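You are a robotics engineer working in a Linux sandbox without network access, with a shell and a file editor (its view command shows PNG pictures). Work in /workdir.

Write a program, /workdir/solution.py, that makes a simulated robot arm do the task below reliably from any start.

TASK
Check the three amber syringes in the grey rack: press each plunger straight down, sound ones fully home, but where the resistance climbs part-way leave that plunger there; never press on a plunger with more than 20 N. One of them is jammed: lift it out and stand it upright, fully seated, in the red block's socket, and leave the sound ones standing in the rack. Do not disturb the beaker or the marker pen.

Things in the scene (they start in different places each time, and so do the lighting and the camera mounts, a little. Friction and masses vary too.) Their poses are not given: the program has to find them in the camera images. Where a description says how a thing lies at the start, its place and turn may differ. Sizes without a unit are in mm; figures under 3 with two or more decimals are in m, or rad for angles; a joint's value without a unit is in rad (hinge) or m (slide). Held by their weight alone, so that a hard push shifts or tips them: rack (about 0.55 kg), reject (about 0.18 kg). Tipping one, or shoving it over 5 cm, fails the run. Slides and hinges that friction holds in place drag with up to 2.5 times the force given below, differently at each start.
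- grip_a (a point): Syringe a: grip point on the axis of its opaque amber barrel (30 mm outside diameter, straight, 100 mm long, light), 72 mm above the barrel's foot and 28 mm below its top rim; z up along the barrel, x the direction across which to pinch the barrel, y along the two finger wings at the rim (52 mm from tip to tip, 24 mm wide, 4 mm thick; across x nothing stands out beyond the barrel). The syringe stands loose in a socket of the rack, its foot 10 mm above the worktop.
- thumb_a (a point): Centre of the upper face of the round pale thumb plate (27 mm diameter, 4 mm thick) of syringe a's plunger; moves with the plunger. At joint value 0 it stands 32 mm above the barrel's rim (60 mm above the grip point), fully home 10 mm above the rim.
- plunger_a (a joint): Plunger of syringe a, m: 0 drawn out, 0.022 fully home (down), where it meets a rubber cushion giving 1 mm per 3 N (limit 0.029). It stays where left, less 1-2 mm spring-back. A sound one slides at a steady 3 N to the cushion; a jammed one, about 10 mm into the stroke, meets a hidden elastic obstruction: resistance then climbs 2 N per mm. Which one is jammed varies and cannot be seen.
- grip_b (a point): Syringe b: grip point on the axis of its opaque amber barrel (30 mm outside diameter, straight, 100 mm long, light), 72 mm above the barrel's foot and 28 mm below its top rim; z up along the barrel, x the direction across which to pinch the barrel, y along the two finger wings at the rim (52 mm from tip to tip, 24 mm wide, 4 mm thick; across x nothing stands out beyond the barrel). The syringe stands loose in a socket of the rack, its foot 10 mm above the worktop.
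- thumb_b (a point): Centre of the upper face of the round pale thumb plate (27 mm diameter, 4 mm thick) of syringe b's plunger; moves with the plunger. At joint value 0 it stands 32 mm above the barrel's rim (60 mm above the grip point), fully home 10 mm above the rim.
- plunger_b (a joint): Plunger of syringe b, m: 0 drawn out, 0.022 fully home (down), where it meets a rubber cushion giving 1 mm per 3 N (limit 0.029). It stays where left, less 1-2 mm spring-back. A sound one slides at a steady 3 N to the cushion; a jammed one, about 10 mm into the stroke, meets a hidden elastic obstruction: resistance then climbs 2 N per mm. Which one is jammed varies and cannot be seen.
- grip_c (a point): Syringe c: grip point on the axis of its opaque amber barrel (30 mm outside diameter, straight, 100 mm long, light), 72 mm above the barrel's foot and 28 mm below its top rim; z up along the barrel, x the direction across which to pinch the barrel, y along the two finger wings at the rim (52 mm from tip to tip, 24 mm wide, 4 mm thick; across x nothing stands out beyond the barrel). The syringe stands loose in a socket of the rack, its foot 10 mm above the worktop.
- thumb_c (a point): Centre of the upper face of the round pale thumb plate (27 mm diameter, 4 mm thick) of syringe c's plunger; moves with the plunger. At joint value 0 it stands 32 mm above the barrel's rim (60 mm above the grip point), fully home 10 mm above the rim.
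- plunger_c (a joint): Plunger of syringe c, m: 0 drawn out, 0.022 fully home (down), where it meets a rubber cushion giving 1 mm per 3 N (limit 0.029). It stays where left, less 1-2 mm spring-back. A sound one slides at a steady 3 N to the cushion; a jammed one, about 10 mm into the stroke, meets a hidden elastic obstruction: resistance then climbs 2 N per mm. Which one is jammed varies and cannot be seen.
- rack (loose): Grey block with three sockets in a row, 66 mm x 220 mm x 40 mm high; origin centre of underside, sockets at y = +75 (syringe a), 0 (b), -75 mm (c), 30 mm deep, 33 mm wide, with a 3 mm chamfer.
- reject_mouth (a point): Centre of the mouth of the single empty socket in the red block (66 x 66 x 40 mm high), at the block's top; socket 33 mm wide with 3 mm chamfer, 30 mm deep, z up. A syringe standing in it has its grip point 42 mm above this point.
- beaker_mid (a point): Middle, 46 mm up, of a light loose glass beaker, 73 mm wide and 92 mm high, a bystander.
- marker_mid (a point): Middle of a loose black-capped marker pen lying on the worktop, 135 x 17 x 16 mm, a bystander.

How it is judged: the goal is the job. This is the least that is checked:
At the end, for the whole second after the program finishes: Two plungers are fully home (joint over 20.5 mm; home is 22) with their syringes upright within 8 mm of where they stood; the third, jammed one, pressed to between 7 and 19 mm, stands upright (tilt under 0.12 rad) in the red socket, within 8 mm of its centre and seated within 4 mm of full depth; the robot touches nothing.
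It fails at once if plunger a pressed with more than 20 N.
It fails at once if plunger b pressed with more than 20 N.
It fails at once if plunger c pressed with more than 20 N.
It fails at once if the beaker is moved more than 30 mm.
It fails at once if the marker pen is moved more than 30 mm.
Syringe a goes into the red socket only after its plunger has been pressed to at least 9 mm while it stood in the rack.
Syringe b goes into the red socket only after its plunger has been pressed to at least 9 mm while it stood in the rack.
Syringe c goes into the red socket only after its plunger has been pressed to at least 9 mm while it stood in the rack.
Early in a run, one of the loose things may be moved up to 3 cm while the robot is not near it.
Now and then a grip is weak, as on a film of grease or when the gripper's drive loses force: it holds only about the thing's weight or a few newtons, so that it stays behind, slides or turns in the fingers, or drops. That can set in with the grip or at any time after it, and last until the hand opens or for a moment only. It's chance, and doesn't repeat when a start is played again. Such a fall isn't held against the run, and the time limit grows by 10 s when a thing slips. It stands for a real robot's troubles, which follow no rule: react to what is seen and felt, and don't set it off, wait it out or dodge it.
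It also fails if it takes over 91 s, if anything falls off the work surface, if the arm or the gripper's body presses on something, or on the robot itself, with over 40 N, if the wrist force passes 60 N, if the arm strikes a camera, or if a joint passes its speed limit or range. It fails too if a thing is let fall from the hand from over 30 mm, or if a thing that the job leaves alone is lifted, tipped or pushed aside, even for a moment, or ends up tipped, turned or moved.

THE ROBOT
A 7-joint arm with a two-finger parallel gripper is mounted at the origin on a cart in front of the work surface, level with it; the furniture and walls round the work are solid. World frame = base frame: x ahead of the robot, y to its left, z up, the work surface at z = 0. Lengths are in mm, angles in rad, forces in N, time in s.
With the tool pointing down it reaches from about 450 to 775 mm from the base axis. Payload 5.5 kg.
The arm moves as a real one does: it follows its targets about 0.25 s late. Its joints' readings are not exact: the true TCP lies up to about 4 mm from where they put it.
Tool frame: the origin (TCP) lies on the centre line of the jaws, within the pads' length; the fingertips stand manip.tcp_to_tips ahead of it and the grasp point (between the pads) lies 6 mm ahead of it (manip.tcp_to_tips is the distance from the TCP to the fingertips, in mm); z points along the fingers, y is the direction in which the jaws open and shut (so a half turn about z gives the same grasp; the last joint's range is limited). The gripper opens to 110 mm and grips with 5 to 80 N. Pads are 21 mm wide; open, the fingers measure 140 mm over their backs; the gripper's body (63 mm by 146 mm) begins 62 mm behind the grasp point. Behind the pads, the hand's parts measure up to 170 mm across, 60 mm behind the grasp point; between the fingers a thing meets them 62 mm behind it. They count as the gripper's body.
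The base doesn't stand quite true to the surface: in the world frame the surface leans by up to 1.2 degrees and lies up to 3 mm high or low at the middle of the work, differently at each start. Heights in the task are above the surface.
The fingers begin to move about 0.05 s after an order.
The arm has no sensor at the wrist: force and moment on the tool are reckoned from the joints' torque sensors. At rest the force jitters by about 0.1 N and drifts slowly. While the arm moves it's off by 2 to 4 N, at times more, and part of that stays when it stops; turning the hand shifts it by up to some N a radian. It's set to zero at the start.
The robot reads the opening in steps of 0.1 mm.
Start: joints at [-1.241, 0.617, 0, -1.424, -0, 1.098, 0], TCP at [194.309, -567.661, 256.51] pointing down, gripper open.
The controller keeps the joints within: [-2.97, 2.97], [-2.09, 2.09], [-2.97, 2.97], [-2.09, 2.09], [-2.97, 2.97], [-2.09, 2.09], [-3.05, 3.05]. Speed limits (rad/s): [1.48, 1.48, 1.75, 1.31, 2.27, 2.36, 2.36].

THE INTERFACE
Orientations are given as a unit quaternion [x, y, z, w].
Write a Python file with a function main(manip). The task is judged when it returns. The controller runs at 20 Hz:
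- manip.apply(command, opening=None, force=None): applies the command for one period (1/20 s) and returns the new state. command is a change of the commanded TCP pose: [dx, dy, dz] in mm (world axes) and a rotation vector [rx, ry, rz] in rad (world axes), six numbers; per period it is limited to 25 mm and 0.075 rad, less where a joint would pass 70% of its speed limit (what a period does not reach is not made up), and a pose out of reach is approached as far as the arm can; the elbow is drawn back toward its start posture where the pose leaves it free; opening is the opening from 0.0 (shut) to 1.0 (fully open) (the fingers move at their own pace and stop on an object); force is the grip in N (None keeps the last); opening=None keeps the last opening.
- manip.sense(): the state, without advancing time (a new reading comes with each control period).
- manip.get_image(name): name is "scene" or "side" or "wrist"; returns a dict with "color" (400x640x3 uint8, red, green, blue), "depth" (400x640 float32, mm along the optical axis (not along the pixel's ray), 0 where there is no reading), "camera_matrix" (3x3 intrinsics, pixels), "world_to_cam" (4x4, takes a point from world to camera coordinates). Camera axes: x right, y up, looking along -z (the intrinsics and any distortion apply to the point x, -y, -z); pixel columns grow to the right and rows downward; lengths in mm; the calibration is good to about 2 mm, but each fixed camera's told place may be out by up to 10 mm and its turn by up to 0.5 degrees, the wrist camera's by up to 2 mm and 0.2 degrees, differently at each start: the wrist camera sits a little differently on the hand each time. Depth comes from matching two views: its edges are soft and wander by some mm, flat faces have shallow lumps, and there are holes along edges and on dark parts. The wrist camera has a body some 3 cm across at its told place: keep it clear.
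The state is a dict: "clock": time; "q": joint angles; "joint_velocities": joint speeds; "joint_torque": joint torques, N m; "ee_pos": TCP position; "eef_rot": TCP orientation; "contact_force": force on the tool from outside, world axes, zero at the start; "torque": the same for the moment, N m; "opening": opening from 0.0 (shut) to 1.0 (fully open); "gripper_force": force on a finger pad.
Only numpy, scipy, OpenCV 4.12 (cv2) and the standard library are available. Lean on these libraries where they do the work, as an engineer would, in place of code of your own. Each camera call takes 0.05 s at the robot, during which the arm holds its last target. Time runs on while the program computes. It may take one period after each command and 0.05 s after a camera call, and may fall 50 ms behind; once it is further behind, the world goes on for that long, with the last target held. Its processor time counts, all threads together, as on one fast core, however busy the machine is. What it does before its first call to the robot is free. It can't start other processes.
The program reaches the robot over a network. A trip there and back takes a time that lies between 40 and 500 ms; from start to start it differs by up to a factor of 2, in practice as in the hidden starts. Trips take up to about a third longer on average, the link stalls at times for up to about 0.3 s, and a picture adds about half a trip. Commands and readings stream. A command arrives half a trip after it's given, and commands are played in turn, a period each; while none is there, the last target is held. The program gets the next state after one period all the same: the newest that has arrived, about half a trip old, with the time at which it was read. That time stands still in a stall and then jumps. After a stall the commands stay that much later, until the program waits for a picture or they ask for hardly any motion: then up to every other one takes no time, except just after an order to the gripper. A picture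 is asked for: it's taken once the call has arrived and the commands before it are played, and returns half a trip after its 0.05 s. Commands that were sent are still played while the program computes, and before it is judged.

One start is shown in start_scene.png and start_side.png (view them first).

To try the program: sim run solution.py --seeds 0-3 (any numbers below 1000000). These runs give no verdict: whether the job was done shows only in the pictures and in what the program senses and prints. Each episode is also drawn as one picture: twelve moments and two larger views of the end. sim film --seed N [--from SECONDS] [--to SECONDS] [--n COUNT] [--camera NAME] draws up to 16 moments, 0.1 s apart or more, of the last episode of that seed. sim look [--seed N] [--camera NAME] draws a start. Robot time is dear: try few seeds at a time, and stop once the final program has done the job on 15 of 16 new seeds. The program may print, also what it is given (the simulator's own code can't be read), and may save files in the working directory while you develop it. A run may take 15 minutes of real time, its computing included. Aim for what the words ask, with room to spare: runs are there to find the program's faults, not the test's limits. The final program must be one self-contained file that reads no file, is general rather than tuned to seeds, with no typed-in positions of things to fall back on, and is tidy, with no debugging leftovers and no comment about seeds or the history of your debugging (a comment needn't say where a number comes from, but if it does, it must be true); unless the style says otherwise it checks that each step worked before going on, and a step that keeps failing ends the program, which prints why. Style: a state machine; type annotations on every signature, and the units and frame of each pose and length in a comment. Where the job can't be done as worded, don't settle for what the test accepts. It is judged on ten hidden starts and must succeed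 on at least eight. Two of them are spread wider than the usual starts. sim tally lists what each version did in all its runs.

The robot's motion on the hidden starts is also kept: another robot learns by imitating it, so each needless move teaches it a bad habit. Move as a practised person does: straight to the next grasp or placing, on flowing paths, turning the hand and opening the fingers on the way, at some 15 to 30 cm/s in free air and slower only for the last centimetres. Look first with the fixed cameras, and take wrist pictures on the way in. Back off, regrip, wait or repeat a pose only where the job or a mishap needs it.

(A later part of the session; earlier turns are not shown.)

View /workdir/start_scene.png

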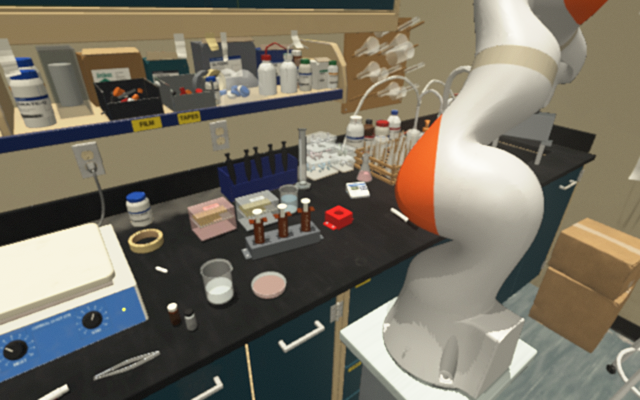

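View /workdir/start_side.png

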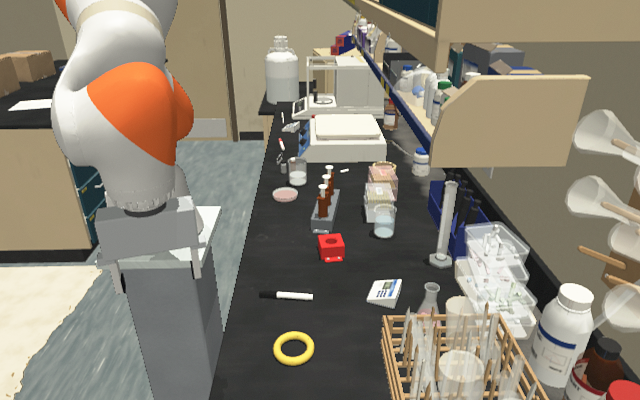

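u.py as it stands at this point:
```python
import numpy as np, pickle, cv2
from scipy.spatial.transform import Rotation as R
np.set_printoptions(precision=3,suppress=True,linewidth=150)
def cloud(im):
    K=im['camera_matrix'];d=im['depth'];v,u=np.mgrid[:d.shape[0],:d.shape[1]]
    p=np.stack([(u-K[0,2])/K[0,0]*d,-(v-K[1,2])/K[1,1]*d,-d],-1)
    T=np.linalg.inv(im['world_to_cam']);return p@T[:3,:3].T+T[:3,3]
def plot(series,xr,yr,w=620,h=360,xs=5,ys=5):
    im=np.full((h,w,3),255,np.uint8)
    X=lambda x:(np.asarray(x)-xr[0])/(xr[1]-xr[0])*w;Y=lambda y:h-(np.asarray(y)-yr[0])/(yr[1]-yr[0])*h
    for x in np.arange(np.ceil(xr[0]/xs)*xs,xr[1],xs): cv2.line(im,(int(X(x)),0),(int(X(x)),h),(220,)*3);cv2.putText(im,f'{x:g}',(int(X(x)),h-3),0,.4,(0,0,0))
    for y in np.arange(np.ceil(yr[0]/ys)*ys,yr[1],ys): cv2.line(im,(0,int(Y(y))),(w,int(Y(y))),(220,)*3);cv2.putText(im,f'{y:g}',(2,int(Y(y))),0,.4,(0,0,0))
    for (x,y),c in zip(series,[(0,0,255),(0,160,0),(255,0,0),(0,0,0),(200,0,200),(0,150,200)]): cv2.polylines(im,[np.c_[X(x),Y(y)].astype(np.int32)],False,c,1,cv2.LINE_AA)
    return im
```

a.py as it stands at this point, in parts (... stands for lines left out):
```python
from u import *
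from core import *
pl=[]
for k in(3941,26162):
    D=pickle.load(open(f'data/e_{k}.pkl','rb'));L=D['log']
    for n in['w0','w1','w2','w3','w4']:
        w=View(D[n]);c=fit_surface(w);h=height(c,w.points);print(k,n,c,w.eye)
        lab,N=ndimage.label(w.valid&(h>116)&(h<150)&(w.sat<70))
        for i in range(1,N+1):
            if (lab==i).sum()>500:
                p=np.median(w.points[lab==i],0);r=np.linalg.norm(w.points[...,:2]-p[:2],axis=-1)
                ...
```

```bash
cd /workdir; cat > solution.py <<'E'
"""Press three syringe plungers and move the jammed syringe to the red block.

Units: mm, rad, N, s. Poses, points and directions are in the world (base) frame unless a
comment names another. A "height" is in mm above the measured work surface.
Syringe frame: origin at the centre of the barrel's foot, z up the barrel, y along the wings.
Tool frame: origin at the TCP, z along the fingers, y along the jaws' travel.
"""
from __future__ import annotations

import itertools
from collections import Counter, deque
from dataclasses import dataclass
from enum import Enum, auto
from typing import Any, Callable

import cv2
import numpy as np
from scipy import ndimage
from scipy.optimize import least_squares
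from scipy.spatial import cKDTree
from scipy.spatial.transform import Rotation, Slerp

Array = np.ndarray

# The things, mm. BARREL_LENGTH, PLATE_OUT and the grips are along z of the syringe frame.
BARREL_RADIUS = 15.0
BARREL_LENGTH = 100.0
WING_HALF_SIZE = np.array([12.0, 26.0, 2.0])
PLATE_RADIUS = 13.5
PLATE_OUT = 132.0
GRIP_STANDING = 72.0
GRIP_LYING = 62.0
PITCH = 75.0
BLOCK_HALF_WIDTH = 33.0
BLOCK_HEIGHT = 40.0
SOCKET_DEPTH = 30.0
SOCKET_FLOOR = BLOCK_HEIGHT - SOCKET_DEPTH
MOUTH_RADIUS = 18.0  # half-way down the chamfer

# Pressing. Strokes are mm of plunger travel from fully drawn out.
JAM_STROKE = 9.0  # the obstruction is expected from here on
HOME_STROKE = 22.0
MAX_STROKE = 27.0
JAM_RATE = 2.0  # N/mm
CUSHION_RATE = 3.0  # N/mm
TOUCH_STEP = 1.8  # N, step in force on meeting the thumb plate
CLIMB = 3.5  # N over the sliding drag that counts as climbing resistance
PRESS_LIMIT = 15.0  # N, the most that a commanded stroke should lead to

# The robot.
PERIOD = 0.05  # s
ARM_LAG_PERIODS = 4  # how much later than the fingers the arm follows its commands
FULL_OPENING = 110.0  # mm
GRASP_OPENING = 52.0  # mm
GRASP_AHEAD = 6.0  # mm from the TCP to the grasp point, along tool z
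GRIP_FORCE = 18.0  # N
SHOULDER, UPPER_ARM, FOREARM, HAND = 360.0, 420.0, 400.0, 265.0  # link lengths, mm
JOINT_RANGE = np.array([2.97, 2.09, 2.97, 2.09, 2.97, 2.09, 3.05])  # rad
JOINT_SPEED = np.array([1.48, 1.48, 1.75, 1.31, 2.27, 2.36, 2.36])  # rad/s
INNER_REACH = 430.0  # mm from the base axis
# Spheres (x, y, z, radius; mm, tool frame) for fingers, body, camera, flange and wrist.
HAND_SPHERES = np.array([
    [0, -33, 4, 11], [0, 33, 4, 11], [0, -33, -30, 14], [0, 33, -30, 14],
    [0, -50, -88, 38], [0, 0, -88, 38], [0, 50, -88, 38],
    [-78, 12, -118, 26], [0, 0, -170, 58], [0, 0, -HAND, 85]], float)

# Motion.
FAST, NEAR, PRESS_SPEED = 260.0, 55.0, 11.0  # mm/s
ACCELERATION = 650.0  # mm/s^2
TURN_LENGTH = 220.0  # mm of path that one rad of turning counts for
LOOK_HEIGHT = 222.0  # mm, height of the TCP for a wrist picture with an empty hand
CARRY_HEIGHT = 108.0  # mm, height of the foot; clears the blocks even if the barrel slides down
BUMP = 14.0  # N, change of force that stops a move


class Failure(Exception):
    """The job cannot go on; the message says why."""


# ---------------------------------------------------------------- geometry

@dataclass(frozen=True)
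class Pose:
    """Position (mm) and orientation of one frame in another."""
    pos: Array
    rot: Rotation

    def __mul__(self, other: Pose) -> Pose:
        return Pose(self.pos + self.rot.apply(other.pos), self.rot * other.rot)

    def inv(self) -> Pose:
        return Pose(-self.rot.inv().apply(self.pos), self.rot.inv())

    def axis(self, index: int) -> Array:
        return self.rot.as_matrix()[:, index]

    def along(self, distance: float) -> Array:
        """The point `distance` mm along the frame's own z axis."""
        return self.pos + distance * self.axis(2)

    def shifted(self, offset: Array) -> Pose:
        """The pose moved by `offset` (mm, parent frame)."""
        return Pose(self.pos + offset, self.rot)


@dataclass(frozen=True)
class Surface:
    """The worktop, z = slope . (x, y) + level (mm, world)."""
    slope: Array
    level: float

    @property
    def up(self) -> Array:
        return unit(np.append(-self.slope, 1.0))

    def height(self, points: Array) -> Array:
        return points[..., 2] - points[..., :2] @ self.slope - self.level

    def point(self, xy: Array, height: float) -> Array:
        """The world point at `xy` with the given height (mm)."""
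        return np.append(xy[:2], xy[:2] @ self.slope + self.level + height)

    def raised(self, point: Array, height: float) -> Array:
        """`point` moved along the surface normal to the given height (mm)."""
        return point + (height - self.height(point)) * self.up


def norm(vector: Array) -> float:
    return float(np.linalg.norm(vector))


def unit(vector: Array) -> Array:
    return vector / max(norm(vector), 1e-9)


def flat_distance(points: Array, centre: Array) -> Array:
    """Distance (mm) in the world xy plane."""
    return np.hypot(points[..., 0] - centre[0], points[..., 1] - centre[1])


def frame(x: Array, z: Array) -> Rotation:
    """The orientation with this z axis whose x axis is nearest to `x`."""
    y = unit(np.cross(z, x))
    return Rotation.from_matrix(np.column_stack([np.cross(y, z), y, z]))


def swing(source: Array, target: Array) -> Rotation:
    """The smallest rotation that takes one direction to another."""
    return Rotation.align_vectors([target], [source])[0]


def nearest_on_segment(start: Array, end: Array, point: Array) -> Array:
    """The point of a segment that, seen from above, is nearest to `point` (mm, world)."""
    span = (end - start)[:2]
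    share = (point[:2] - start[:2]) @ span / max(span @ span, 1e-9)
    return start + np.clip(share, 0.0, 1.0) * (end - start)


def box_distance(points: Array, half_size: Array | float) -> Array:
    """Signed distance (mm) to a box centred in the frame of the points."""
    excess = np.abs(points) - half_size
    return np.linalg.norm(np.maximum(excess, 0), axis=1) + np.minimum(excess.max(axis=1), 0)


def thin(points: Array, count: int) -> Array:
    """At most `count` of the points, evenly picked."""
    return points[np.linspace(0, len(points) - 1, min(count, len(points))).astype(int)]


# -------------------------------------------------------------- perception

class View:
    """One colour and depth picture, with a world point (mm) for each pixel."""

    def __init__(self, image: dict[str, Array]) -> None:
        to_world = np.linalg.inv(image["world_to_cam"])
        self.camera = Pose(to_world[:3, 3], Rotation.from_matrix(to_world[:3, :3]))
        self.depth = image["depth"]
        self.valid = self.depth > 0
        to_ray = to_world[:3, :3] @ np.diag([1, -1, -1]) @ np.linalg.inv(image["camera_matrix"])
        rows, columns = np.indices(self.depth.shape, np.float32)
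        scaled = cv2.merge([columns * self.depth, rows * self.depth, self.depth])
        self.points = cv2.transform(scaled, np.column_stack([to_ray, self.camera.pos]))
        hue, saturation, value = cv2.split(cv2.cvtColor(image["color"], cv2.COLOR_RGB2HSV))
        self.ahead = self.valid & (self.points[..., 0] > 250)
        usable = self.ahead & (flat_distance(self.points, np.zeros(2)) < 850)
        self.amber = usable & (hue >= 6) & (hue <= 18) & (saturation > 130) & (value > 25)
        self.red = usable & ((hue <= 4) | (hue >= 170)) & (saturation > 140) & (value > 50)
        self.pale = usable & (saturation < 115) & (value > 70)
        self.dull = usable & (saturation < 115)


def fit_surface(view: View) -> Surface:
    """Fit the worktop's plane, narrowing the band of points that count."""
    points = view.points[::4, ::4][view.dull[::4, ::4]]
    points = points[np.abs(points[:, 2]) < 30]
    if len(points) < 100:
        raise Failure("the worktop is not in view")
    design = np.column_stack([points[:, :2], np.ones(len(points))])
    plane = np.array([0.0, 0.0, np.median(points[:, 2])])
    for band in (12.0, 7.0, 4.0, 2.5):  # mm
        inside = np.abs(design @ plane - points[:, 2]) < band
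        plane = np.linalg.lstsq(design[inside], points[inside, 2], rcond=None)[0]
    return Surface(plane[:2], plane[2])


def between(points: Array, surface: Surface, low: float, high: float) -> Array:
    """The world points whose height lies between `low` and `high` (mm)."""
    heights = surface.height(points)
    return points[(heights > low) & (heights < high)].astype(float)


def clusters(points: Array, radius: float, count: int) -> list[Array]:
    """Up to `count` groups of world points, each within `radius` mm in xy, largest first."""
    groups = []
    while len(points) >= 8 and len(groups) < count:
        trials = thin(points, 150)[:, :2]
        sizes = cKDTree(points[:, :2]).query_ball_point(trials, radius, return_length=True)
        centre = points[flat_distance(points, trials[sizes.argmax()]) <= radius].mean(axis=0)
        distance = flat_distance(points, centre)
        if np.sum(distance <= radius) < 8:
            break
        groups.append(points[distance <= radius])
        points = points[distance > 2 * radius]
    return groups


def rough_row(view: View) -> Array | None:
    """Rough points (3 x 3, mm, world) on three amber barrels that stand in a row."""
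    groups = clusters(between(view.points[view.amber], fit_surface(view), 50, 125), 20, 7)
    best, best_size = None, 0
    for triple in itertools.permutations(groups, 3):
        row = np.array([group.mean(axis=0) for group in triple])
        size = min(len(group) for group in triple)
        if (size > best_size and abs(flat_distance(row[0], row[2]) - 2 * PITCH) < 25
                and flat_distance(row[1], (row[0] + row[2]) / 2) < 15):
            best, best_size = row, size
    if best is None:
        return None
    return best + 0.7 * BARREL_RADIUS * unit(best[1] - view.camera.pos)  # near side to axis


def rough_block(view: View) -> Array | None:
    """Rough centre (mm, world) of the red block's top."""
    groups = clusters(between(view.points[view.red], fit_surface(view), 30, 55), 48, 1)
    return groups[0].mean(axis=0) if groups and len(groups[0]) > 50 else None


def outline(view: View, surface: Surface, face: Array, height: float) -> Array:
    """World xy (mm) of a level face's edge, less what is hidden or cut off by the frame."""
    face = cv2.morphologyEx(face.astype(np.uint8), cv2.MORPH_CLOSE, np.ones((5, 5)))
    hidden = (view.valid & (surface.height(view.points) > height + 6)).astype(np.uint8)
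    hidden[[0, -1]] = hidden[:, [0, -1]] = 1
    edge = (face > cv2.erode(face, np.ones((3, 3)))) & (cv2.dilate(hidden, np.ones((13, 13))) == 0)
    points = view.points[edge & view.valid]
    eye_height = surface.height(view.camera.pos)
    scale = (eye_height - height) / (eye_height - surface.height(points))
    return (view.camera.pos + (points - view.camera.pos) * scale[:, None])[:, :2]


def find_plates(view: View, surface: Surface) -> list[Array]:
    """Centres (mm, world) of the upper faces of the thumb plates in a wrist picture."""
    heights = surface.height(view.points)
    labels, _ = ndimage.label(view.pale & (heights > 126) & (heights < 150))
    plates = []
    for label in np.flatnonzero(np.bincount(labels.ravel())[1:] > 500) + 1:
        blob = labels == label
        height = float(np.median(heights[blob]))
        edge = outline(view, surface, blob & (np.abs(heights - height) < 2.5), height)
        if len(edge) < 50:
            continue
        fit = least_squares(plate_misfit, edge.mean(axis=0), args=(edge,), loss="soft_l1")
        if np.median(np.abs(fit.fun)) < 1.5:
            plates.append(surface.point(fit.x, height))
    return plates


def plate_misfit(centre: Array, edge: Array) -> Array:
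    """Distances (mm) of edge points from a thumb plate's rim about `centre` (world xy)."""
    return flat_distance(edge, centre) - PLATE_RADIUS


def standing_pose(view: View, surface: Surface, plate: Array, row_direction: Array) -> Pose:
    """World pose of the racked syringe under `plate`; unseen wings count as along the row."""
    rim_height = SOCKET_FLOOR + BARREL_LENGTH
    rim = surface.raised(plate, rim_height)
    spokes = (between(view.points[view.amber], surface, rim_height - 3, rim_height + 3) - rim)
    lengths = np.linalg.norm(spokes, axis=1)
    spokes = spokes[(lengths > 19) & (lengths < 31)]
    wings = np.linalg.eigh(spokes.T @ spokes)[1][:, -1] if len(spokes) > 60 else row_direction
    return Pose(surface.raised(plate, SOCKET_FLOOR), frame(np.cross(wings, surface.up), surface.up))


def block_misfit(placement: Array, edge: Array) -> Array:
    """Distances (mm) of edge points from the block's top at (x, y, yaw; mm, rad, world)."""
    cos, sin = np.cos(placement[2]), np.sin(placement[2])
    local = (edge - placement[:2]) @ np.array([[cos, -sin], [sin, cos]])
    return np.maximum(box_distance(local, BLOCK_HALF_WIDTH),
                      MOUTH_RADIUS - np.linalg.norm(local, axis=1))


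def find_mouth(view: View, surface: Surface) -> Array | None:
    """Centre (mm, world) of the red socket's mouth in a wrist picture."""
    tops = between(view.points[view.red], surface, BLOCK_HEIGHT - 7, BLOCK_HEIGHT + 7)
    if len(tops) < 1000:
        return None
    height = float(np.median(surface.height(tops)))
    face = view.red & (np.abs(surface.height(view.points) - height) < 2.5)
    edge = thin(outline(view, surface, face, height), 300)
    if len(edge) < 100:
        return None
    centre, _, degrees = cv2.minAreaRect(edge.astype(np.float32))
    placement = np.array([*centre, np.radians(degrees)])
    for loss in ("soft_l1", "cauchy"):
        placement = least_squares(block_misfit, placement, args=(edge,), loss=loss,
                                  x_scale=[1, 1, 0.03]).x
    fitting = np.abs(block_misfit(placement, edge)) < 2.5
    on_mouth = fitting & (flat_distance(edge, placement) < MOUTH_RADIUS + 3)
    if fitting.mean() < 0.75 or on_mouth.mean() < 0.12:
        return None
    return surface.point(placement, height)


def nudged(syringe: Pose, change: Array) -> Pose:
    """The pose shifted (mm) and turned about its middle (mm at the barrel's ends), own frame."""
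    half = np.array([0.0, 0.0, BARREL_LENGTH / 2])
    turn = Rotation.from_rotvec(change[3:] / half[2])
    return syringe * Pose(change[:3] + half - turn.apply(half), turn)


def syringe_misfit(change: Array, guess: Pose, points: Array) -> Array:
    """Distances (mm) of world points from barrel and wings, then a slight pull to the guess."""
    pose = nudged(guess, change)
    local = (points - pose.pos) @ pose.rot.as_matrix()
    section = np.column_stack([np.hypot(local[:, 0], local[:, 1]), local[:, 2] - BARREL_LENGTH / 2])
    barrel = box_distance(section, np.array([BARREL_RADIUS, BARREL_LENGTH / 2]))
    wings = box_distance(local - [0, 0, BARREL_LENGTH - WING_HALF_SIZE[2]], WING_HALF_SIZE)
    return np.append(np.minimum(barrel, wings), 0.05 * change)


def fit_syringe(points: Array, guesses: list[Pose]) -> Pose | None:
    """World pose of the syringe that explains the amber points, trying the guesses in turn."""
    if len(points) < 400:
        return None
    points = thin(points, 400)
    best, best_share = None, 0.7
    for guess in guesses:
        change = np.zeros(6)
        for loss in ("soft_l1", "cauchy"):
            change = least_squares(syringe_misfit, change, args=(guess, points), loss=loss,
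                                   f_scale=0.7, ftol=1e-3, max_nfev=25).x
        share = np.mean(np.abs(syringe_misfit(change, guess, points)) < 1.5)
        if share > best_share:
            best, best_share = nudged(guess, change), share
        if share > 0.88:
            break
    return best


def find_loose_syringe(view: View, surface: Surface, points: Array) -> Pose | None:
    """World pose of a syringe, standing or lying, from its amber points in a wrist picture."""
    centre = points.mean(axis=0)
    top = float(np.percentile(surface.height(points), 97))
    if top > 85:
        rim = between(points, surface, top - 5, top + 5)
        foot = surface.raised(rim.mean(axis=0), top - BARREL_LENGTH)
        guesses = [Pose(foot, frame(np.array([np.cos(yaw), np.sin(yaw), 0.0]), surface.up))
                   for yaw in np.arange(4) * np.pi / 4]
        return fit_syringe(points, guesses)
    axis = np.linalg.eigh(np.cov(points.T))[1][:, -1]
    pale = between(view.points[view.pale], surface, 8, 100)
    plunger = [np.sum(np.linalg.norm(pale - (centre + sign * 60 * axis), axis=1) < 18)
               for sign in (1, -1)]
    axis = axis if plunger[0] >= plunger[1] else -axis
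    foot = centre - 0.7 * BARREL_RADIUS * surface.up - BARREL_LENGTH / 2 * axis
    return fit_syringe(points, [Pose(foot, frame(across, axis))
                                for across in (surface.up, np.cross(surface.up, axis))])


def clutter(view: View) -> Array:
    """World points (mm) of what stands over the worktop, without the blurred depth edges."""
    steady = cv2.morphologyEx(view.depth, cv2.MORPH_GRADIENT, np.ones((3, 3))) < 30
    return between(view.points[::2, ::2][(view.ahead & steady)[::2, ::2]], fit_surface(view), 12, 700)


# ------------------------------------------------------------------ motion

@dataclass(frozen=True)
class Waypoint:
    pose: Pose  # TCP, world
    speed: float = FAST  # mm/s on the way here
    blend: float = 30.0  # mm before and after the corner over which it is rounded
    opening: float | None = None  # mm, reached on the way here


def joint_angles(positions: Array, rotations: Rotation) -> Array:
    """Joint angles (n x 7, rad) along a path of world TCP poses, with the elbow straight up."""
    wrist = positions - HAND * rotations.as_matrix()[:, :, 2] - [0, 0, SHOULDER]
    cosine = (np.sum(wrist ** 2, axis=1) - UPPER_ARM ** 2 - FOREARM ** 2) / (2 * UPPER_ARM * FOREARM)
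    elbow = np.arccos(np.clip(cosine, -1, 1))
    base = np.arctan2(wrist[:, 1], wrist[:, 0])
    shoulder = (np.arctan2(np.hypot(wrist[:, 0], wrist[:, 1]), wrist[:, 2])
                - np.arctan2(FOREARM * np.sin(elbow), UPPER_ARM + FOREARM * np.cos(elbow)))
    forearm = Rotation.from_euler("ZY", np.column_stack([base, shoulder + elbow]))
    hand = (forearm.inv() * rotations).as_euler("ZYZ")
    return np.unwrap(np.column_stack([base, shoulder, np.zeros_like(base), -elbow, hand]), axis=0)


class Path:
    """A finely sampled TCP path (world) through waypoints, with rounded corners."""

    def __init__(self, start: Pose, opening: float, waypoints: list[Waypoint]) -> None:
        rotations = Rotation.concatenate([start.rot] + [w.pose.rot for w in waypoints])
        turns = (rotations[1:] * rotations[:-1].inv()).magnitude() * TURN_LENGTH + 1e-3
        turned = np.append(0.0, np.cumsum(turns))
        openings = [opening]
        for waypoint in waypoints:
            openings.append(openings[-1] if waypoint.opening is None else waypoint.opening)
        # A node is (x, y, z, turning so far, opening; all mm) and the waypoint's number.
        nodes = np.column_stack([[start.pos] + [w.pose.pos for w in waypoints], turned, openings,
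                                 np.arange(len(turned))])
        curve = self.rounded(nodes, [w.blend for w in waypoints])
        run = np.append(0.0, np.cumsum(np.linalg.norm(np.diff(curve[:, :4], axis=0), axis=1)))
        self.run = np.linspace(0.0, run[-1], int(run[-1]) + 4)  # mm along the path
        self.samples = np.column_stack([np.interp(self.run, run, column) for column in curve.T])
        self.slerp = Slerp(turned, rotations)
        legs = np.clip(self.samples[:, 5].astype(int), 0, len(waypoints) - 1)
        self.speeds = np.array([w.speed for w in waypoints])[legs]
        self.joints = joint_angles(self.samples[:, :3], self.rotations(self.samples))

    @staticmethod
    def rounded(nodes: Array, blends: list[float]) -> Array:
        """The polyline with each corner replaced by a parabola `blends` mm to either side."""
        room = np.full(len(nodes) - 1, 0.5)
        room[[0, -1]] = 1.0
        lengths = np.linalg.norm(np.diff(nodes[:, :4], axis=0), axis=1)
        t = np.linspace(0.0, 1.0, 200)[:, None]
        pieces = [nodes[:1]]
        for i, blend in enumerate(blends[:-1], start=1):
            before = (nodes[i - 1] - nodes[i]) * min(blend / lengths[i - 1], room[i - 1])
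            after = (nodes[i + 1] - nodes[i]) * min(blend / lengths[i], room[i])
            pieces.append(nodes[i] + (1 - t) ** 2 * before + t ** 2 * after)
        return np.vstack(pieces + [nodes[-1:]])

    def rotations(self, samples: Array) -> Rotation:
        return self.slerp(np.clip(samples[:, 3], 0.0, self.slerp.times[-1]))

    def reachable(self) -> bool:
        """Whether the joints stay in range, with neither elbow nor wrist stretched straight."""
        return bool(np.all(np.abs(self.joints) < JOINT_RANGE - [0.1, 0.1, 0, 0.01, 0.2, 0.1, 0.2])
                    and np.abs(self.joints[:, [3, 5]]).min() > 0.3)

    def timed(self, end_speed: float) -> list[tuple[Pose, float]]:
        """TCP pose (world) and opening (mm) for each period, ending at `end_speed` (mm/s)."""
        step = self.run[1]
        bend = np.linalg.norm(np.diff(self.samples[:, :4], 2, axis=0), axis=1) / step ** 2
        joint_rate = (np.abs(np.gradient(self.joints, step, axis=0)) / JOINT_SPEED).max(axis=1)
        caps = np.minimum(self.speeds, 0.55 / np.maximum(joint_rate, 1e-9))
        caps[1:-1] = np.minimum(caps[1:-1], np.sqrt(1.5 * ACCELERATION / np.maximum(bend, 1e-9)))
        caps[[0, -1]] = 0.0, end_speed
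        gain = 2 * ACCELERATION * self.run
        speeding_up = np.minimum.accumulate(caps ** 2 - gain) + gain
        slowing_down = np.minimum.accumulate((caps ** 2 + gain)[::-1])[::-1] - gain
        speeds = np.sqrt(np.maximum(np.minimum(speeding_up, slowing_down), 0.0))
        times = np.append(0.0, np.cumsum(2 * step / (speeds[1:] + speeds[:-1])))
        ticks = np.linspace(0.0, times[-1], int(times[-1] / PERIOD) + 2)[1:]
        samples = np.column_stack([np.interp(ticks, times, column) for column in self.samples.T])
        rotations = self.rotations(samples)
        return [(Pose(sample[:3], rotations[i]), sample[4]) for i, sample in enumerate(samples)]


class Arm:
    """Streams commands and keeps track of what has been commanded."""

    def __init__(self, manip: Any) -> None:
        self.manip = manip
        self.state = manip.sense()
        self.target = self.pose  # commanded TCP, world
        self.target_opening = FULL_OPENING  # mm
        self.sent_opening = FULL_OPENING  # mm
        self.openings = deque([FULL_OPENING] * ARM_LAG_PERIODS)  # held back to match the arm

    @property
    def pose(self) -> Pose:
        """Measured TCP pose, world."""
        return Pose(np.array(self.state["ee_pos"]), Rotation.from_quat(self.state["eef_rot"]))

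    @property
    def force(self) -> Array:
        """Force on the tool, N, world."""
        return np.array(self.state["contact_force"])

    @property
    def opening(self) -> float:
        """Measured opening, mm."""
        return self.state["opening"] * FULL_OPENING

    def look(self, camera: str) -> View:
        view = View(self.manip.get_image(camera))
        self.state = self.manip.sense()
        return view

    def step(self, target: Pose, opening: float | None = None) -> None:
        """Command a TCP pose (world) and an opening (mm) for one period."""
        if opening is not None:
            self.target_opening = opening
        self.openings.append(self.target_opening)
        due = round(self.openings.popleft(), 1)
        order = None if due == self.sent_opening else due / FULL_OPENING
        change = np.append(target.pos - self.target.pos,
                           (target.rot * self.target.rot.inv()).as_rotvec())
        self.state = self.manip.apply(change, order, None if order is None else GRIP_FORCE)
        self.target, self.sent_opening = target, due

    def plan(self, waypoints: list[Waypoint]) -> Path:
        return Path(self.target, self.target_opening, waypoints)

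    def move(self, waypoints: list[Waypoint], end_speed: float = 0.0,
             stop: Callable[[], bool] | None = None) -> bool:
        """Run through the waypoints; False if `stop` cut the move short."""
        for target, opening in self.plan(waypoints).timed(end_speed):
            self.step(target, opening)
            if stop is not None and stop():
                return False
        return True

    def wait(self, done: Callable[[], bool], seconds: float) -> bool:
        """Hold the target until `done`; False if that takes longer than `seconds`."""
        for _ in range(round(seconds / PERIOD)):
            if done():
                return True
            self.step(self.target)
        return done()

    def arrived(self) -> bool:
        return (norm(self.pose.pos - self.target.pos) < 1.5
                and (self.pose.rot * self.target.rot.inv()).magnitude() < 0.015)

    def settle(self) -> bool:
        """Wait for the arm; if the controller fell short, take its pose as the target."""
        if self.wait(self.arrived, 1.6):
            return True
        self.target = self.pose
        return False

    def set_fingers(self, opening: float, periods: int) -> None:
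        """Move the fingers steadily to `opening` (mm)."""
        for value in np.linspace(self.target_opening, opening, periods + 1)[1:]:
            self.step(self.target, value)


class PlungerFeel:
    """Reads one press from force and stroke: the touch, the steady drag, the climb."""

    def __init__(self, start: float) -> None:
        self.start = start  # mm of stroke at which the thumb plate was seen
        self.strokes: list[float] = []  # mm, as the camera and the joints put them
        self.forces: list[float] = []  # N, upwards on the tool
        self.free_force: float | None = None  # N, the reading just before the touch
        self.error = 0.0  # mm by which the true stroke exceeds the reckoned one
        self.stroke = -np.inf  # mm, true
        self.load = 0.0  # N on the plunger
        self.climb = 0.0  # N over the sliding drag

    def update(self, stroke: float, force: float) -> None:
        """Take in a reckoned stroke (mm) and the upward force (N) read with it."""
        if self.strokes and stroke == self.strokes[-1]:
            return
        if self.free_force is None and len(self.forces) >= 3 and stroke > self.start - 3.5:
            before = float(np.median(self.forces[-3:]))
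            if force - before > TOUCH_STEP:
                self.free_force = before
                self.error = float(np.clip(self.start - (stroke + self.strokes[-1]) / 2, -2.5, 3.0))
            elif stroke > self.start + 3.5:
                self.free_force = min(self.forces[-15:])
        self.strokes.append(stroke)
        self.forces.append(force)
        self.stroke = stroke + self.error
        if self.free_force is not None:
            self.load = force - self.free_force
            strokes = np.array(self.strokes) + self.error
            sliding = (strokes > max(self.start + 2.5, self.stroke - 6)) & (strokes < self.stroke - 2)
            if sliding.any():
                self.climb = force - float(np.median(np.array(self.forces)[sliding]))

    def resisted(self) -> bool:
        return (self.climb > CLIMB and self.stroke > JAM_STROKE) or self.load > PRESS_LIMIT - 1.5

    def safe_stroke(self, allowance: float) -> float:
        """Reckoned stroke (mm) that adds at most `allowance` N to the drag, however late the news."""
        spare = max(min(allowance - max(self.climb, 0.0), PRESS_LIMIT - self.load), 0.0)
        return min(max(self.stroke, JAM_STROKE) + spare / JAM_RATE,
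                   max(self.stroke, HOME_STROKE) + spare / CUSHION_RATE, MAX_STROKE) - self.error


# ----------------------------------------------------------- state machine

class State(Enum):
    SURVEY = auto()
    INSPECT = auto()
    PRESS = auto()
    DECIDE = auto()
    GRASP = auto()
    CARRY = auto()
    AIM = auto()
    INSERT = auto()
    RELEASE = auto()
    CHECK = auto()
    SEARCH = auto()
    DONE = auto()


@dataclass(eq=False)
class Syringe:
    pose: Pose  # syringe frame in the world, where it was last seen
    stroke: float  # mm of plunger travel
    presses: int = 0
    sound: bool = False


class Job:
    """Each state's method does one step, checks it, and returns the next state."""

    fixed_views: list[View]
    surface: Surface
    mount: Pose  # wrist camera in the tool frame
    row: Array  # a point on each socket's axis (3 x 3, mm, world), farthest from the start last
    mouth: Array  # centre of the red socket's mouth (mm, world)
    syringes: list[Syringe]
    to_press: list[Syringe]
    jammed: Syringe
    held: Pose  # syringe frame in the tool frame
    rest_force: Array  # N, world: the reading when nothing is touched

    def __init__(self, manip: Any) -> None:
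        self.arm = Arm(manip)
        self.tips = float(manip.tcp_to_tips)  # mm along tool z
        self.height_error = 0.0  # mm by which things stand higher than the wrist camera says
        self.lead_in: list[Waypoint] = []  # the way off a plunger, flown with the next move
        self.rest_force = self.arm.force

    def run(self) -> None:
        steps = {  # state: (method, most visits)
            State.SURVEY: (self.survey, 3), State.INSPECT: (self.inspect, 4),
            State.PRESS: (self.press, 6), State.DECIDE: (self.decide, 2),
            State.GRASP: (self.grasp, 5), State.CARRY: (self.carry, 7),
            State.AIM: (self.aim, 7), State.INSERT: (self.insert, 5),
            State.RELEASE: (self.release, 6), State.CHECK: (self.check, 9),
            State.SEARCH: (self.search, 4)}
        visits: Counter[State] = Counter()
        state = State.SURVEY
        while state is not State.DONE:
            method, most = steps[state]
            visits[state] += 1
            if visits[state] > most:
                raise Failure(f"{state.name} has not led on after {most} tries")
            state = method()

    # ---- states

    def survey(self) -> State:
        """Find the rack and the red block roughly with the fixed cameras."""
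        scene, side = self.fixed_views = [self.arm.look("scene"), self.arm.look("side")]
        row = next((found for found in map(rough_row, (scene, side)) if found is not None), None)
        mouth = next((found for found in map(rough_block, (side, scene)) if found is not None), None)
        if row is None or mouth is None:
            self.say("no row of three syringes seen" if row is None else "no red block seen")
            return State.SURVEY
        self.row = row if (row[2] - row[0]) @ self.arm.pose.axis(0) > 0 else row[::-1]
        self.mouth, self.surface = mouth, fit_surface(side)
        self.mount = self.arm.pose.inv() * self.arm.look("wrist").camera
        return State.INSPECT

    def inspect(self) -> State:
        """Fly in over the row and measure all three syringes in one wrist picture."""
        direction = self.row_direction()
        lookout = Pose(np.append((self.row[1] + 18 * direction)[:2], LOOK_HEIGHT),
                       frame(direction, -self.surface.up))
        self.arm.move(self.reach_for(self.arm.target, Waypoint(lookout)))
        view = self.arm.look("wrist")
        self.surface = fit_surface(view)
        plates = np.array(find_plates(view, self.surface)).reshape(-1, 3)
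        plates = plates[np.argsort(plates @ direction)]
        gaps = np.linalg.norm(np.diff(plates, axis=0), axis=1)
        if len(plates) != 3 or np.abs(gaps - PITCH).max() > 8:
            self.say(f"{len(plates)} thumb plates seen, not a row of three")
            if len(plates):
                # The row runs on out of the picture on the side to which the seen plates lie.
                seen = plates.mean(axis=0)
                side = np.sign((seen - self.row[1]) @ direction)
                self.row = self.row + seen + side * PITCH / 2 * direction - self.row[1]
            return State.INSPECT
        self.syringes = [
            Syringe(standing_pose(view, self.surface, plate, direction),
                    SOCKET_FLOOR + PLATE_OUT - float(self.surface.height(plate)))
            for plate in plates]
        self.row = np.array([syringe.pose.pos for syringe in self.syringes])
        self.to_press = list(self.syringes)
        return State.PRESS

    def press(self) -> State:
        """Push the next plunger down with the shut fingertips until its resistance climbs."""
        syringe, up = self.to_press.pop(), self.surface.up
        # TCP pose (world) at which the fingertips are at zero stroke.
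        zero = Pose(syringe.pose.along(PLATE_OUT + self.tips + self.height_error),
                    frame(self.row_direction(), -up))
        command = syringe.stroke - 6.0  # mm of stroke
        self.arm.move(self.lead_in + [Waypoint(zero.shifted(18 * up), blend=40, opening=0.0),
                                      Waypoint(zero.shifted(-command * up))], PRESS_SPEED)
        feel = PlungerFeel(syringe.stroke)
        allowance = CLIMB + (0.5 if syringe.presses else 4.0)  # N
        for _ in range(round(12.0 / PERIOD)):
            feel.update((zero.pos - self.arm.pose.pos) @ up, self.arm.force @ up)
            if feel.resisted() or feel.stroke > MAX_STROKE - 1:
                break
            if feel.free_force is None:
                self.rest_force = self.arm.force
            command = min(command + PRESS_SPEED * PERIOD, max(feel.safe_stroke(allowance), command))
            self.arm.step(zero.shifted(-command * up))
        self.lead_in = [Waypoint(zero.shifted(10 * up), blend=22)]
        if not feel.resisted():
            self.arm.move(self.lead_in)
            raise Failure("a plunger met neither its cushion nor an obstruction")
        self.height_error += feel.error
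        syringe.presses += 1
        syringe.stroke = feel.stroke
        syringe.sound = feel.stroke > HOME_STROKE - 3
        self.say(f"plunger {'home' if syringe.sound else 'jammed'} at {feel.stroke:.1f} mm, "
                 f"{feel.load:.1f} N")
        return State.PRESS if self.to_press else State.DECIDE

    def decide(self) -> State:
        """Exactly one plunger must have stopped part-way; doubtful ones are pressed again."""
        suspects = [syringe for syringe in self.syringes if not syringe.sound]
        if len(suspects) == 1:
            self.jammed = suspects[0]
            return State.GRASP
        if not suspects or suspects[0].presses > 1:
            self.arm.move(self.lead_in)
            raise Failure(f"{len(suspects)} plungers feel jammed instead of one")
        self.to_press = suspects
        return State.PRESS

    def grasp(self) -> State:
        """Come down round the jammed syringe's barrel and pinch it."""
        syringe = self.jammed.pose
        if self.tilt(syringe) < 0.5:
            grip, approach = self.standing_grasp(syringe)
        else:
            grip, approach = self.lying_grasp(syringe)
        self.lead_in = []
        self.held = grip.inv() * syringe.shifted(self.height_error * self.surface.up)

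        def blocked() -> bool:
            return self.arm.opening > GRASP_OPENING - 5 and self.bumped()

        descent = [Waypoint(Pose(grip.along(-14), grip.rot)), Waypoint(grip, NEAR)]
        if not self.arm.move(approach + descent, stop=blocked):
            self.say("the fingers met something on the way to the barrel")
            self.back_off()
            return State.RELEASE
        self.arm.set_fingers(2 * BARREL_RADIUS + 6, 5)
        if not self.arm.settle():
            self.say("the arm did not reach the barrel")
            return State.RELEASE
        self.arm.set_fingers(0.0, 4)
        if not self.arm.wait(self.pinching, 1.2) and not self.holding():
            self.say(f"no barrel between the fingers ({self.arm.opening:.1f} mm)")
            return State.RELEASE
        return State.CARRY

    def carry(self) -> State:
        """Lift the syringe and bring it, upright, to where the camera sees it and the socket."""
        waypoints = self.carry_route(self.arm.target, self.held)
        if waypoints is None:
            raise Failure("no way to bring the syringe upright to the red block")
        if self.arm.move(waypoints, stop=self.dropped):
            return State.AIM
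        self.say("the syringe has slipped out of the fingers")
        return State.RELEASE

    def aim(self) -> State:
        """Measure the held barrel and the socket in one picture, so camera errors cancel."""
        view = self.arm.look("wrist")
        hand = view.camera * self.mount.inv()
        expected = hand * self.held
        points = self.jammed_points(view)
        points = points[np.linalg.norm(points - hand.pos, axis=1) < 150]
        seen = fit_syringe(points, [expected.shifted(-slide * expected.axis(2))
                                    for slide in (0.0, 25.0, 50.0)])
        if self.dropped():
            self.say("the syringe has slipped out of the fingers")
            return State.RELEASE
        if seen is None:
            self.say("the barrel is not recognised between the fingers")
            return State.AIM
        self.held = hand.inv() * seen
        mouth = find_mouth(view, self.surface)
        if mouth is not None:
            self.mouth = mouth
            return State.INSERT
        self.say("the red socket is not in full view")
        mouth = rough_block(view)
        if mouth is None:
            mouth = rough_block(self.arm.look("side"))
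        if mouth is not None:
            self.mouth = mouth
        return State.CARRY

    def insert(self) -> State:
        """Bring the foot over the socket and lower it to the socket's floor."""
        up = self.surface.up
        syringe = self.arm.target * self.held
        upright = swing(syringe.axis(2), up) * syringe.rot
        entry = Pose(self.mouth, upright) * self.held.inv()  # TCP with the foot in the mouth
        clearance = float(np.clip((syringe.pos - self.mouth) @ up - 15, 25, 45))  # mm
        waypoints = [Waypoint(entry.shifted(clearance * up), blend=40),
                     Waypoint(entry.shifted(6 * up)),
                     Waypoint(entry.shifted((1.0 - SOCKET_DEPTH) * up), 0.8 * NEAR)]
        if self.arm.move(waypoints, stop=self.bumped):
            self.arm.wait(self.stopped, 1.5)
        depth = (entry.pos - self.arm.pose.pos) @ up  # mm of the foot below the mouth
        if depth > SOCKET_DEPTH / 3 or self.dropped():
            if self.bumped():
                self.arm.move([Waypoint(self.arm.pose.shifted(up))])
            return State.RELEASE
        self.say(f"the barrel stopped {depth:.1f} mm into the socket")
        self.back_off()
        return State.CARRY

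    def release(self) -> State:
        """Open the fingers and draw the hand back off the syringe."""
        self.arm.set_fingers(GRASP_OPENING, 1)
        hand = self.arm.target
        if self.dropped():
            self.arm.set_fingers(GRASP_OPENING, ARM_LAG_PERIODS + 2)
        else:
            self.arm.set_fingers(GRASP_OPENING, ARM_LAG_PERIODS)
            distance = float(np.clip(LOOK_HEIGHT - self.surface.height(hand.pos), 0, 90))  # mm
            self.arm.move([Waypoint(Pose(hand.along(-distance), hand.rot))])
        return State.CHECK

    def check(self) -> State:
        """See where the jammed syringe is: seated in the red socket, or to be picked up."""
        view = self.arm.look("wrist")
        groups = clusters(self.jammed_points(view), 65, 1)
        pose = find_loose_syringe(view, self.surface, groups[0]) if groups else None
        if pose is None:
            self.say("the syringe is not in the wrist picture")
            return State.SEARCH
        depth = (self.mouth - pose.pos) @ self.surface.up  # mm
        if flat_distance(pose.pos, self.mouth) < 8 and depth > SOCKET_DEPTH - 3 and self.tilt(pose) < 0.12:
            self.say(f"done: the jammed syringe stands {depth:.1f} mm deep in the red socket, "
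                     f"tilted by {self.tilt(pose):.3f} rad")
            return State.DONE
        self.say(f"the syringe is at {np.round(pose.pos)}, tilted by {self.tilt(pose):.2f} rad")
        self.jammed.pose = pose
        self.arm.settle()
        self.rest_force = self.arm.force
        return State.GRASP

    def search(self) -> State:
        """Look for amber that is new in the fixed pictures and bring the wrist camera over it."""
        before = np.vstack([view.points[view.amber] for view in self.fixed_views])
        fixtures = cKDTree(before[flat_distance(before, self.row[1]) > 2 * PITCH])
        points = np.vstack([self.jammed_points(self.arm.look(name)) for name in ("scene", "side")])
        groups = clusters(points[fixtures.query(points)[0] > 15], 55, 1)
        # With nothing in sight, the hand over the rack uncovers the rest of the worktop.
        spot = groups[0].mean(axis=0) if groups else self.jammed.pose.pos
        direction = self.row_direction()
        lookout = Pose(self.surface.point(spot + 30 * direction, LOOK_HEIGHT - 20),
                       frame(direction, -self.surface.up))
        shortfall = max(INNER_REACH - norm(lookout.pos[:2]), 0.0)  # mm
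        lookout = lookout.shifted(shortfall * unit(lookout.pos * [1, 1, 0]))
        self.arm.move(self.reach_for(self.arm.target, Waypoint(lookout, opening=FULL_OPENING)))
        return State.CHECK

    # ---- planning

    def reach_for(self, start: Pose, goal: Waypoint) -> list[Waypoint]:
        """The way from `start` (TCP, world) to the goal, bowed out if it passes near the base."""
        nearest = nearest_on_segment(start.pos, goal.pose.pos, np.zeros(2))
        share = norm(nearest - start.pos) / max(norm(goal.pose.pos - start.pos), 1e-9)
        if norm(nearest[:2]) > INNER_REACH or not 0.1 < share < 0.9:
            return [goal]
        position = np.append((INNER_REACH + 30) * unit(nearest[:2]), nearest[2])
        rotation = Slerp([0, 1], Rotation.concatenate([start.rot, goal.pose.rot]))(share)
        return [Waypoint(Pose(position, rotation), blend=300), goal]

    def standing_grasp(self, syringe: Pose) -> tuple[Pose, list[Waypoint]]:
        """TCP pose (world) that pinches a standing barrel from above, and the way over it."""
        wings = syringe.axis(1) * np.copysign(1.0, syringe.axis(1) @ self.row_direction())
        grip = Pose(syringe.along(GRIP_STANDING + GRASP_AHEAD + self.height_error),
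                    frame(wings, -syringe.axis(2)))
        # mm that the hand rises from the grip until the fingertips are level with the plate
        rise = PLATE_OUT - self.jammed.stroke + self.tips - GRIP_STANDING - GRASP_AHEAD
        if self.lead_in and flat_distance(self.arm.target.pos, grip.pos) < PLATE_RADIUS:
            off_plate = Waypoint(self.arm.target.shifted(4 * self.surface.up), blend=2)
            hover = Waypoint(Pose(grip.along(-rise - 10), grip.rot), blend=0, opening=GRASP_OPENING)
            return grip, [off_plate, hover]
        hover = Waypoint(Pose(grip.along(-rise - 24), grip.rot), blend=20, opening=GRASP_OPENING)
        return grip, self.lead_in + [hover]

    def lying_grasp(self, syringe: Pose) -> tuple[Pose, list[Waypoint]]:
        """TCP pose (world) for a fallen barrel, leaning so that it can then be stood up."""
        up = self.surface.up
        level = unit(syringe.axis(2) - (syringe.axis(2) @ up) * up)
        point = syringe.along(GRIP_LYING) + (5 + self.height_error) * up
        obstacles = self.obstacles()
        options = []
        for side, lean in itertools.product((-1, 1), (0.6, 0.8, 0.4, 0.25)):
            fingers = -np.cos(lean) * up - np.sin(lean) * level
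            grip = Pose(point - GRASP_AHEAD * fingers, frame(side * level, fingers))
            options.append((min(self.clearance(grip, obstacles), 5.0), -len(options), grip))
        for clearance, _, grip in sorted(options, reverse=True):
            near = Pose(grip.along(-45), grip.rot)
            above = Pose(self.surface.raised(near.pos, LOOK_HEIGHT - 50), grip.rot)
            approach = self.reach_for(self.arm.target, Waypoint(above, opening=GRASP_OPENING))
            approach.append(Waypoint(near))
            if (clearance > -6 and self.arm.plan(approach + [Waypoint(grip)]).reachable()
                    and self.carry_route(grip, grip.inv() * syringe) is not None):
                return grip, approach
        raise Failure("the fallen syringe lies where the hand cannot take it and stand it up")

    def carry_route(self, hand: Pose, held: Pose) -> list[Waypoint] | None:
        """The way to the red block from TCP pose `hand` (world), holding `held` (tool frame)."""
        up, syringe = self.surface.up, hand * held
        rise = max(CARRY_HEIGHT - float(self.surface.height(syringe.pos)), 1.0)  # mm
        lifted = hand.shifted(rise * up)
        upright = swing(syringe.axis(2), up) * syringe.rot
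        leaning = held.axis(2)[2] > -0.9
        obstacles = self.obstacles() if leaning else None
        for turn in sorted(np.arange(-5, 7) * np.pi / 6, key=abs):
            entry = Pose(self.mouth, Rotation.from_rotvec(turn * up) * upright) * held.inv()
            if leaning:
                ahead = unit(entry.axis(2) - (entry.axis(2) @ up) * up)
                aside = entry.axis(1) * np.copysign(1.0, entry.axis(1) @ entry.pos)
                lookout = entry.shifted(35 * up - 60 * ahead + 45 * aside)
                seated = entry.shifted(-SOCKET_DEPTH * up)
                if min(self.clearance(pose, obstacles) for pose in (lookout, seated)) < 8:
                    continue
                above = lookout.shifted((CARRY_HEIGHT - BLOCK_HEIGHT - 10) * up)
                route = [Waypoint(lifted.shifted(60 * up), blend=40),
                         *self.reach_for(lifted.shifted(60 * up), Waypoint(above)), Waypoint(lookout)]
            else:
                lookout = entry.shifted((CARRY_HEIGHT - BLOCK_HEIGHT) * up + 38 * entry.axis(0))
                route = [Waypoint(lifted, blend=40), *self.round_the_rack(lifted, lookout)]
            rest = [Waypoint(entry.shifted(25 * up)), Waypoint(entry.shifted(-SOCKET_DEPTH * up))]
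            if Path(hand, 0.0, route + rest).reachable():
                return route
        return None

    def round_the_rack(self, start: Pose, goal: Pose) -> list[Waypoint]:
        """The shortest way between TCP poses (world) that swings wide of the sound syringes."""
        sound = [syringe.pose.pos for syringe in self.syringes if syringe.sound]
        along = self.row_direction() * np.copysign(1.0, self.row_direction() @ (goal.pos - start.pos))
        last = max(max((foot - start.pos) @ along for foot in sound), PITCH)  # mm along the row
        routes = [[]]
        for side in (65, -65):  # mm beside the row
            beside = start.pos + side * np.cross(self.surface.up, along)
            routes += [[beside + 40 * along], [beside + 40 * along, beside + last * along]]

        def cost(corners: list[Array]) -> float:
            legs = list(itertools.pairwise([start.pos, *corners, goal.pos]))
            gap = min(flat_distance(nearest_on_segment(*leg, foot), foot)
                      for leg in legs for foot in sound)
            cramped = sum(max(INNER_REACH - norm(corner[:2]), 0) for corner in corners)
            return sum(norm(end - begin) for begin, end in legs) + 100 * (max(55 - gap, 0) + cramped)

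        corners = [Waypoint(Pose(corner, start.rot), blend=60) for corner in min(routes, key=cost)]
        return corners + self.reach_for(corners[-1].pose if corners else start, Waypoint(goal))

    def obstacles(self) -> cKDTree:
        """World points (mm) of all but the jammed syringe, for planning with a leaning hand."""
        points = np.vstack([clutter(view) for view in self.fixed_views])
        socket = self.row[self.syringes.index(self.jammed)]
        stale = (flat_distance(points, socket) < 40) & (self.surface.height(points) > BLOCK_HEIGHT + 5)
        return cKDTree(points[~stale & (points[:, 0] > 330)], balanced_tree=False)

    def clearance(self, hand: Pose, obstacles: cKDTree) -> float:
        """Least gap (mm) between the hand at this TCP pose (world) and the obstacles."""
        centres = hand.pos + hand.rot.apply(HAND_SPHERES[:, :3])
        return float(np.min(obstacles.query(centres)[0] - HAND_SPHERES[:, 3]))

    # ---- small helpers

    def row_direction(self) -> Array:
        """Unit vector (world) along the row and the worktop, away from the arm's start."""
        span = self.row[2] - self.row[0]
        return unit(span - (span @ self.surface.up) * self.surface.up)

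    def tilt(self, syringe: Pose) -> float:
        """Angle (rad) between the barrel and the worktop's normal."""
        return float(np.arccos(np.clip(syringe.axis(2) @ self.surface.up, -1, 1)))

    def jammed_points(self, view: View) -> Array:
        """The amber world points (mm) that do not belong to the sound syringes."""
        points = between(view.points[view.amber], self.surface, 3, 260)
        for syringe in self.syringes:
            if syringe.sound:
                points = points[flat_distance(points, syringe.pose.along(GRIP_STANDING)) > 36]
        return points

    def bumped(self) -> bool:
        return norm(self.arm.force - self.rest_force) > BUMP

    def stopped(self) -> bool:
        return self.arm.arrived() or self.bumped()

    def holding(self) -> bool:
        return abs(self.arm.opening - 2 * BARREL_RADIUS) < 4

    def pinching(self) -> bool:
        return self.holding() and self.arm.state["gripper_force"] > GRIP_FORCE / 2

    def dropped(self) -> bool:
        return self.arm.opening < 6

    def back_off(self) -> None:
        """Take the load off after a bump."""
        self.arm.move([Waypoint(self.arm.pose.shifted(10 * self.surface.up))])
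        self.arm.settle()

    def say(self, message: str) -> None:
        print(f"{self.arm.state['clock']:5.1f} s  {message}")


def main(manip: Any) -> None:
    job = Job(manip)
    try:
        job.run()
    except Failure as failure:
        job.say(f"giving up: {failure}")
E
cat > devtail.py <<'E'

_main=main
class Rec:
    def __init__(s,m): s.m=m;s.tcp_to_tips=m.tcp_to_tips;s.log=[];s.ims=[];s.cmd=None;s.hook=None
    def sense(s):
        r=s.m.sense()
        if s.cmd is None:s.cmd=r['ee_pos'].copy()
        return r
    def get_image(s,n):
        i=s.m.get_image(n);s.ims.append((n,s.m.sense()['clock'],i));return i
    def apply(s,c,o=None,f=None):
        if s.hook:o,f=s.hook(o,f)
        r=s.m.apply(c,o,f);s.cmd=s.cmd+c[:3]
        s.log.append(np.r_[r['clock'],s.cmd,r['ee_pos'],r['contact_force'],r['opening'],r['gripper_force'],r['q']]);return r
def main(m):
    import pickle,traceback
    np.set_printoptions(precision=2,suppress=True)
    r=Rec(m);job=Job(r);ev=[]
    def wrap(n):
        f=getattr(job,n)
        def g():
            ev.append((n,job.arm.state['clock'],len(r.log)))
            if 'inject' in globals(): inject(n,job,r)
            o=f()
            if n=='inspect' and o is State.PRESS: print('   row',job.row[:,:2].round().tolist(),'strokes',np.array([s.stroke for s in job.syringes]),'rough mouth',job.mouth)
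            if n=='press':print('   herr %.2f'%job.height_error)
            if n in('aim','grasp'):print('  ',n,'held',job.held.pos,job.held.axis(2)*57.3,'mouth',job.mouth,'open %.1f'%job.arm.opening)
            return o
        setattr(job,n,g)
    for n in 'survey inspect press decide grasp carry aim insert release check search'.split():wrap(n)
    try: job.run()
    except Failure as e: job.say(f'giving up: {e}')
    except Exception: print(traceback.format_exc())
    finally:
        key=int(r.ims[0][2]['color'].sum())%100000;print('   key',key)
        pickle.dump(dict(log=np.array(r.log),ims=r.ims,ev=ev),open(f'/workdir/data/r_{key}.pkl','wb'))
E
cat > a.py <<'E'
from u import *
from solution import *
import time
for i in range(6):
    d=pickle.load(open(f'data/s{i}.pkl','rb'));t=time.time();v=View(d['scene']);s=View(d['side']);print(rough_row(v)[:,:2].ravel(),rough_row(s) is None,rough_block(s),time.time()-t)
hand=Pose(d['s']['ee_pos'],R.from_quat(d['s']['eef_rot']));mount=hand.inv()*View(d['wrist']).camera
print(joint_angles(hand.pos[None],R.concatenate([hand.rot])))
for k in(3941,26162):
    D=pickle.load(open(f'data/e_{k}.pkl','rb'));print(D['s7']['q'],joint_angles(D['s7']['ee_pos'][None],R.from_quat([D['s7']['eef_rot']])))
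    for n in['w1','w0']:
        t=time.time();w=View(D[n]);S=fit_surface(w);pl=find_plates(w,S);print(n,np.array(pl).ravel(),[standing_pose(w,S,p,np.array([0,1.,0])).axis(1)[:2] for p in pl],time.time()-t)
    for n in['w5','w6','w7']:
        t=time.time();w=View(D[n]);hand=w.camera*mount.inv();e=hand*Pose(np.array([0,0,78.]),frame(np.array([0,1.,0]),np.array([0,0,-1.])))
        p=w.points[w.amber].astype(float);p=p[flat_distance(p,hand.pos)<38]
        for sl in (0,25):
            f=fit_syringe(p,[e.shifted(np.array([0,0,sl]))])
            if f is None: print(None);continue
            h=hand.inv()*f;print(n,h.pos,h.along(72),h.axis(2)*57.3,np.mean(abs(syringe_misfit(np.zeros(6),f,p))<1.5),time.time()-t)
        print('   ',find_mouth(w,S))
E
python3 a.py
```

```text
[522.296 187.663 501.806 118.114 475.623  47.982] False [ 411.867 -199.686   33.919] 0.03910970687866211
[555.296 258.469 561.692 182.978 569.602 109.473] False [ 547.59  -275.614   32.12 ] 0.021552562713623047
[534.805 127.868 540.185  52.236 549.592 -19.227] False [ 439.134 -262.705   33.531] 0.016056060791015625
[ 490.222 -108.556  485.453  -34.058  483.749   43.023] True [ 380.575 -279.356   26.543] 0.011478662490844727
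[560.24  229.821 539.599 159.281 522.95   88.876] False [ 465.094 -241.594   41.094] 0.013075828552246094
[470.656  62.71  473.019 -12.904 473.918 -88.217] True [ 547.642 -226.568   39.063] 0.013411521911621094
[[-1.241  0.617  0.    -1.424  0.     1.099 -0.   ]]
[-0.308  0.481 -0.057 -1.95   0.04   0.712  1.505] [[-0.354  0.479  0.    -1.95  -0.     0.712  1.539]]
w1 [529.719 198.473 143.173] [array([-0.546, -0.838])] 0.03736567497253418
w0 [] [] 0.021599531173706055
w5 [ 2.743 -1.05  76.138] [ 1.942 -1.11   4.143] [ -0.637  -0.047 -57.296] 0.7753293601003765 0.017559528350830078
w5 [ 3.591 -0.426 75.744] [ 1.484 -1.459  3.782] [ -1.677  -0.822 -57.27 ] 0.775956712672522 0.0333559513092041
    None
w6 [ 3.112 -0.21  76.067] [ 1.886 -1.197  4.084] [ -0.975  -0.786 -57.286] 0.7771066368381805 0.018845081329345703
w6 [ 3.059 -0.405 72.122] [ 1.824 -1.153  0.137] [ -0.984  -0.595 -57.288] 0.7589112602535422 0.03343629837036133
    [ 419.901 -216.345   39.602]
w7 [ 2.634 -0.39  76.106] [ 1.964 -1.272  4.115] [ -0.534  -0.702 -57.293] 0.7806751865258181 0.015471935272216797
w7 [ 2.619 -0.402 76.121] [ 1.978 -1.264  4.129] [ -0.51   -0.686 -57.294] 0.7811184161926572 0.029089689254760742
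    [ 419.491 -216.471   39.614]
[-0.383  0.718 -0.03  -1.519  0.025  0.906  1.061] [[-0.404  0.717  0.    -1.519 -0.     0.906  1.079]]
w1 [] [] 0.02201080322265625
w0 [551.504 261.618 138.831] [array([-0.155,  0.988])] 0.0185239315032959
w5 [ 2.38  -0.493 76.684] [2.136 0.851 4.696] [ -0.194   1.07  -57.29 ] 0.7491788090625789 0.016314983367919922
None
    None
w6 [ 2.248 -0.744 76.998] [2.172 1.134 5.022] [ -0.06    1.494 -57.28 ] 0.7680325904624971 0.015938282012939453
w6 [ 2.474 -0.609 72.923] [1.957 1.253 0.949] [ -0.411   1.482 -57.279] 0.739675692946721 0.02955770492553711
    [ 571.523 -275.644   39.667]
w7 [ 2.456 -0.631 77.148] [2.303 1.155 5.171] [ -0.122   1.422 -57.282] 0.7632021796618319 0.013788938522338867
w7 [ 2.454 -0.675 77.128] [2.306 1.175 5.152] [ -0.118   1.473 -57.281] 0.7616796217645645 0.027967214584350586
    [ 571.537 -275.775   39.703]
```

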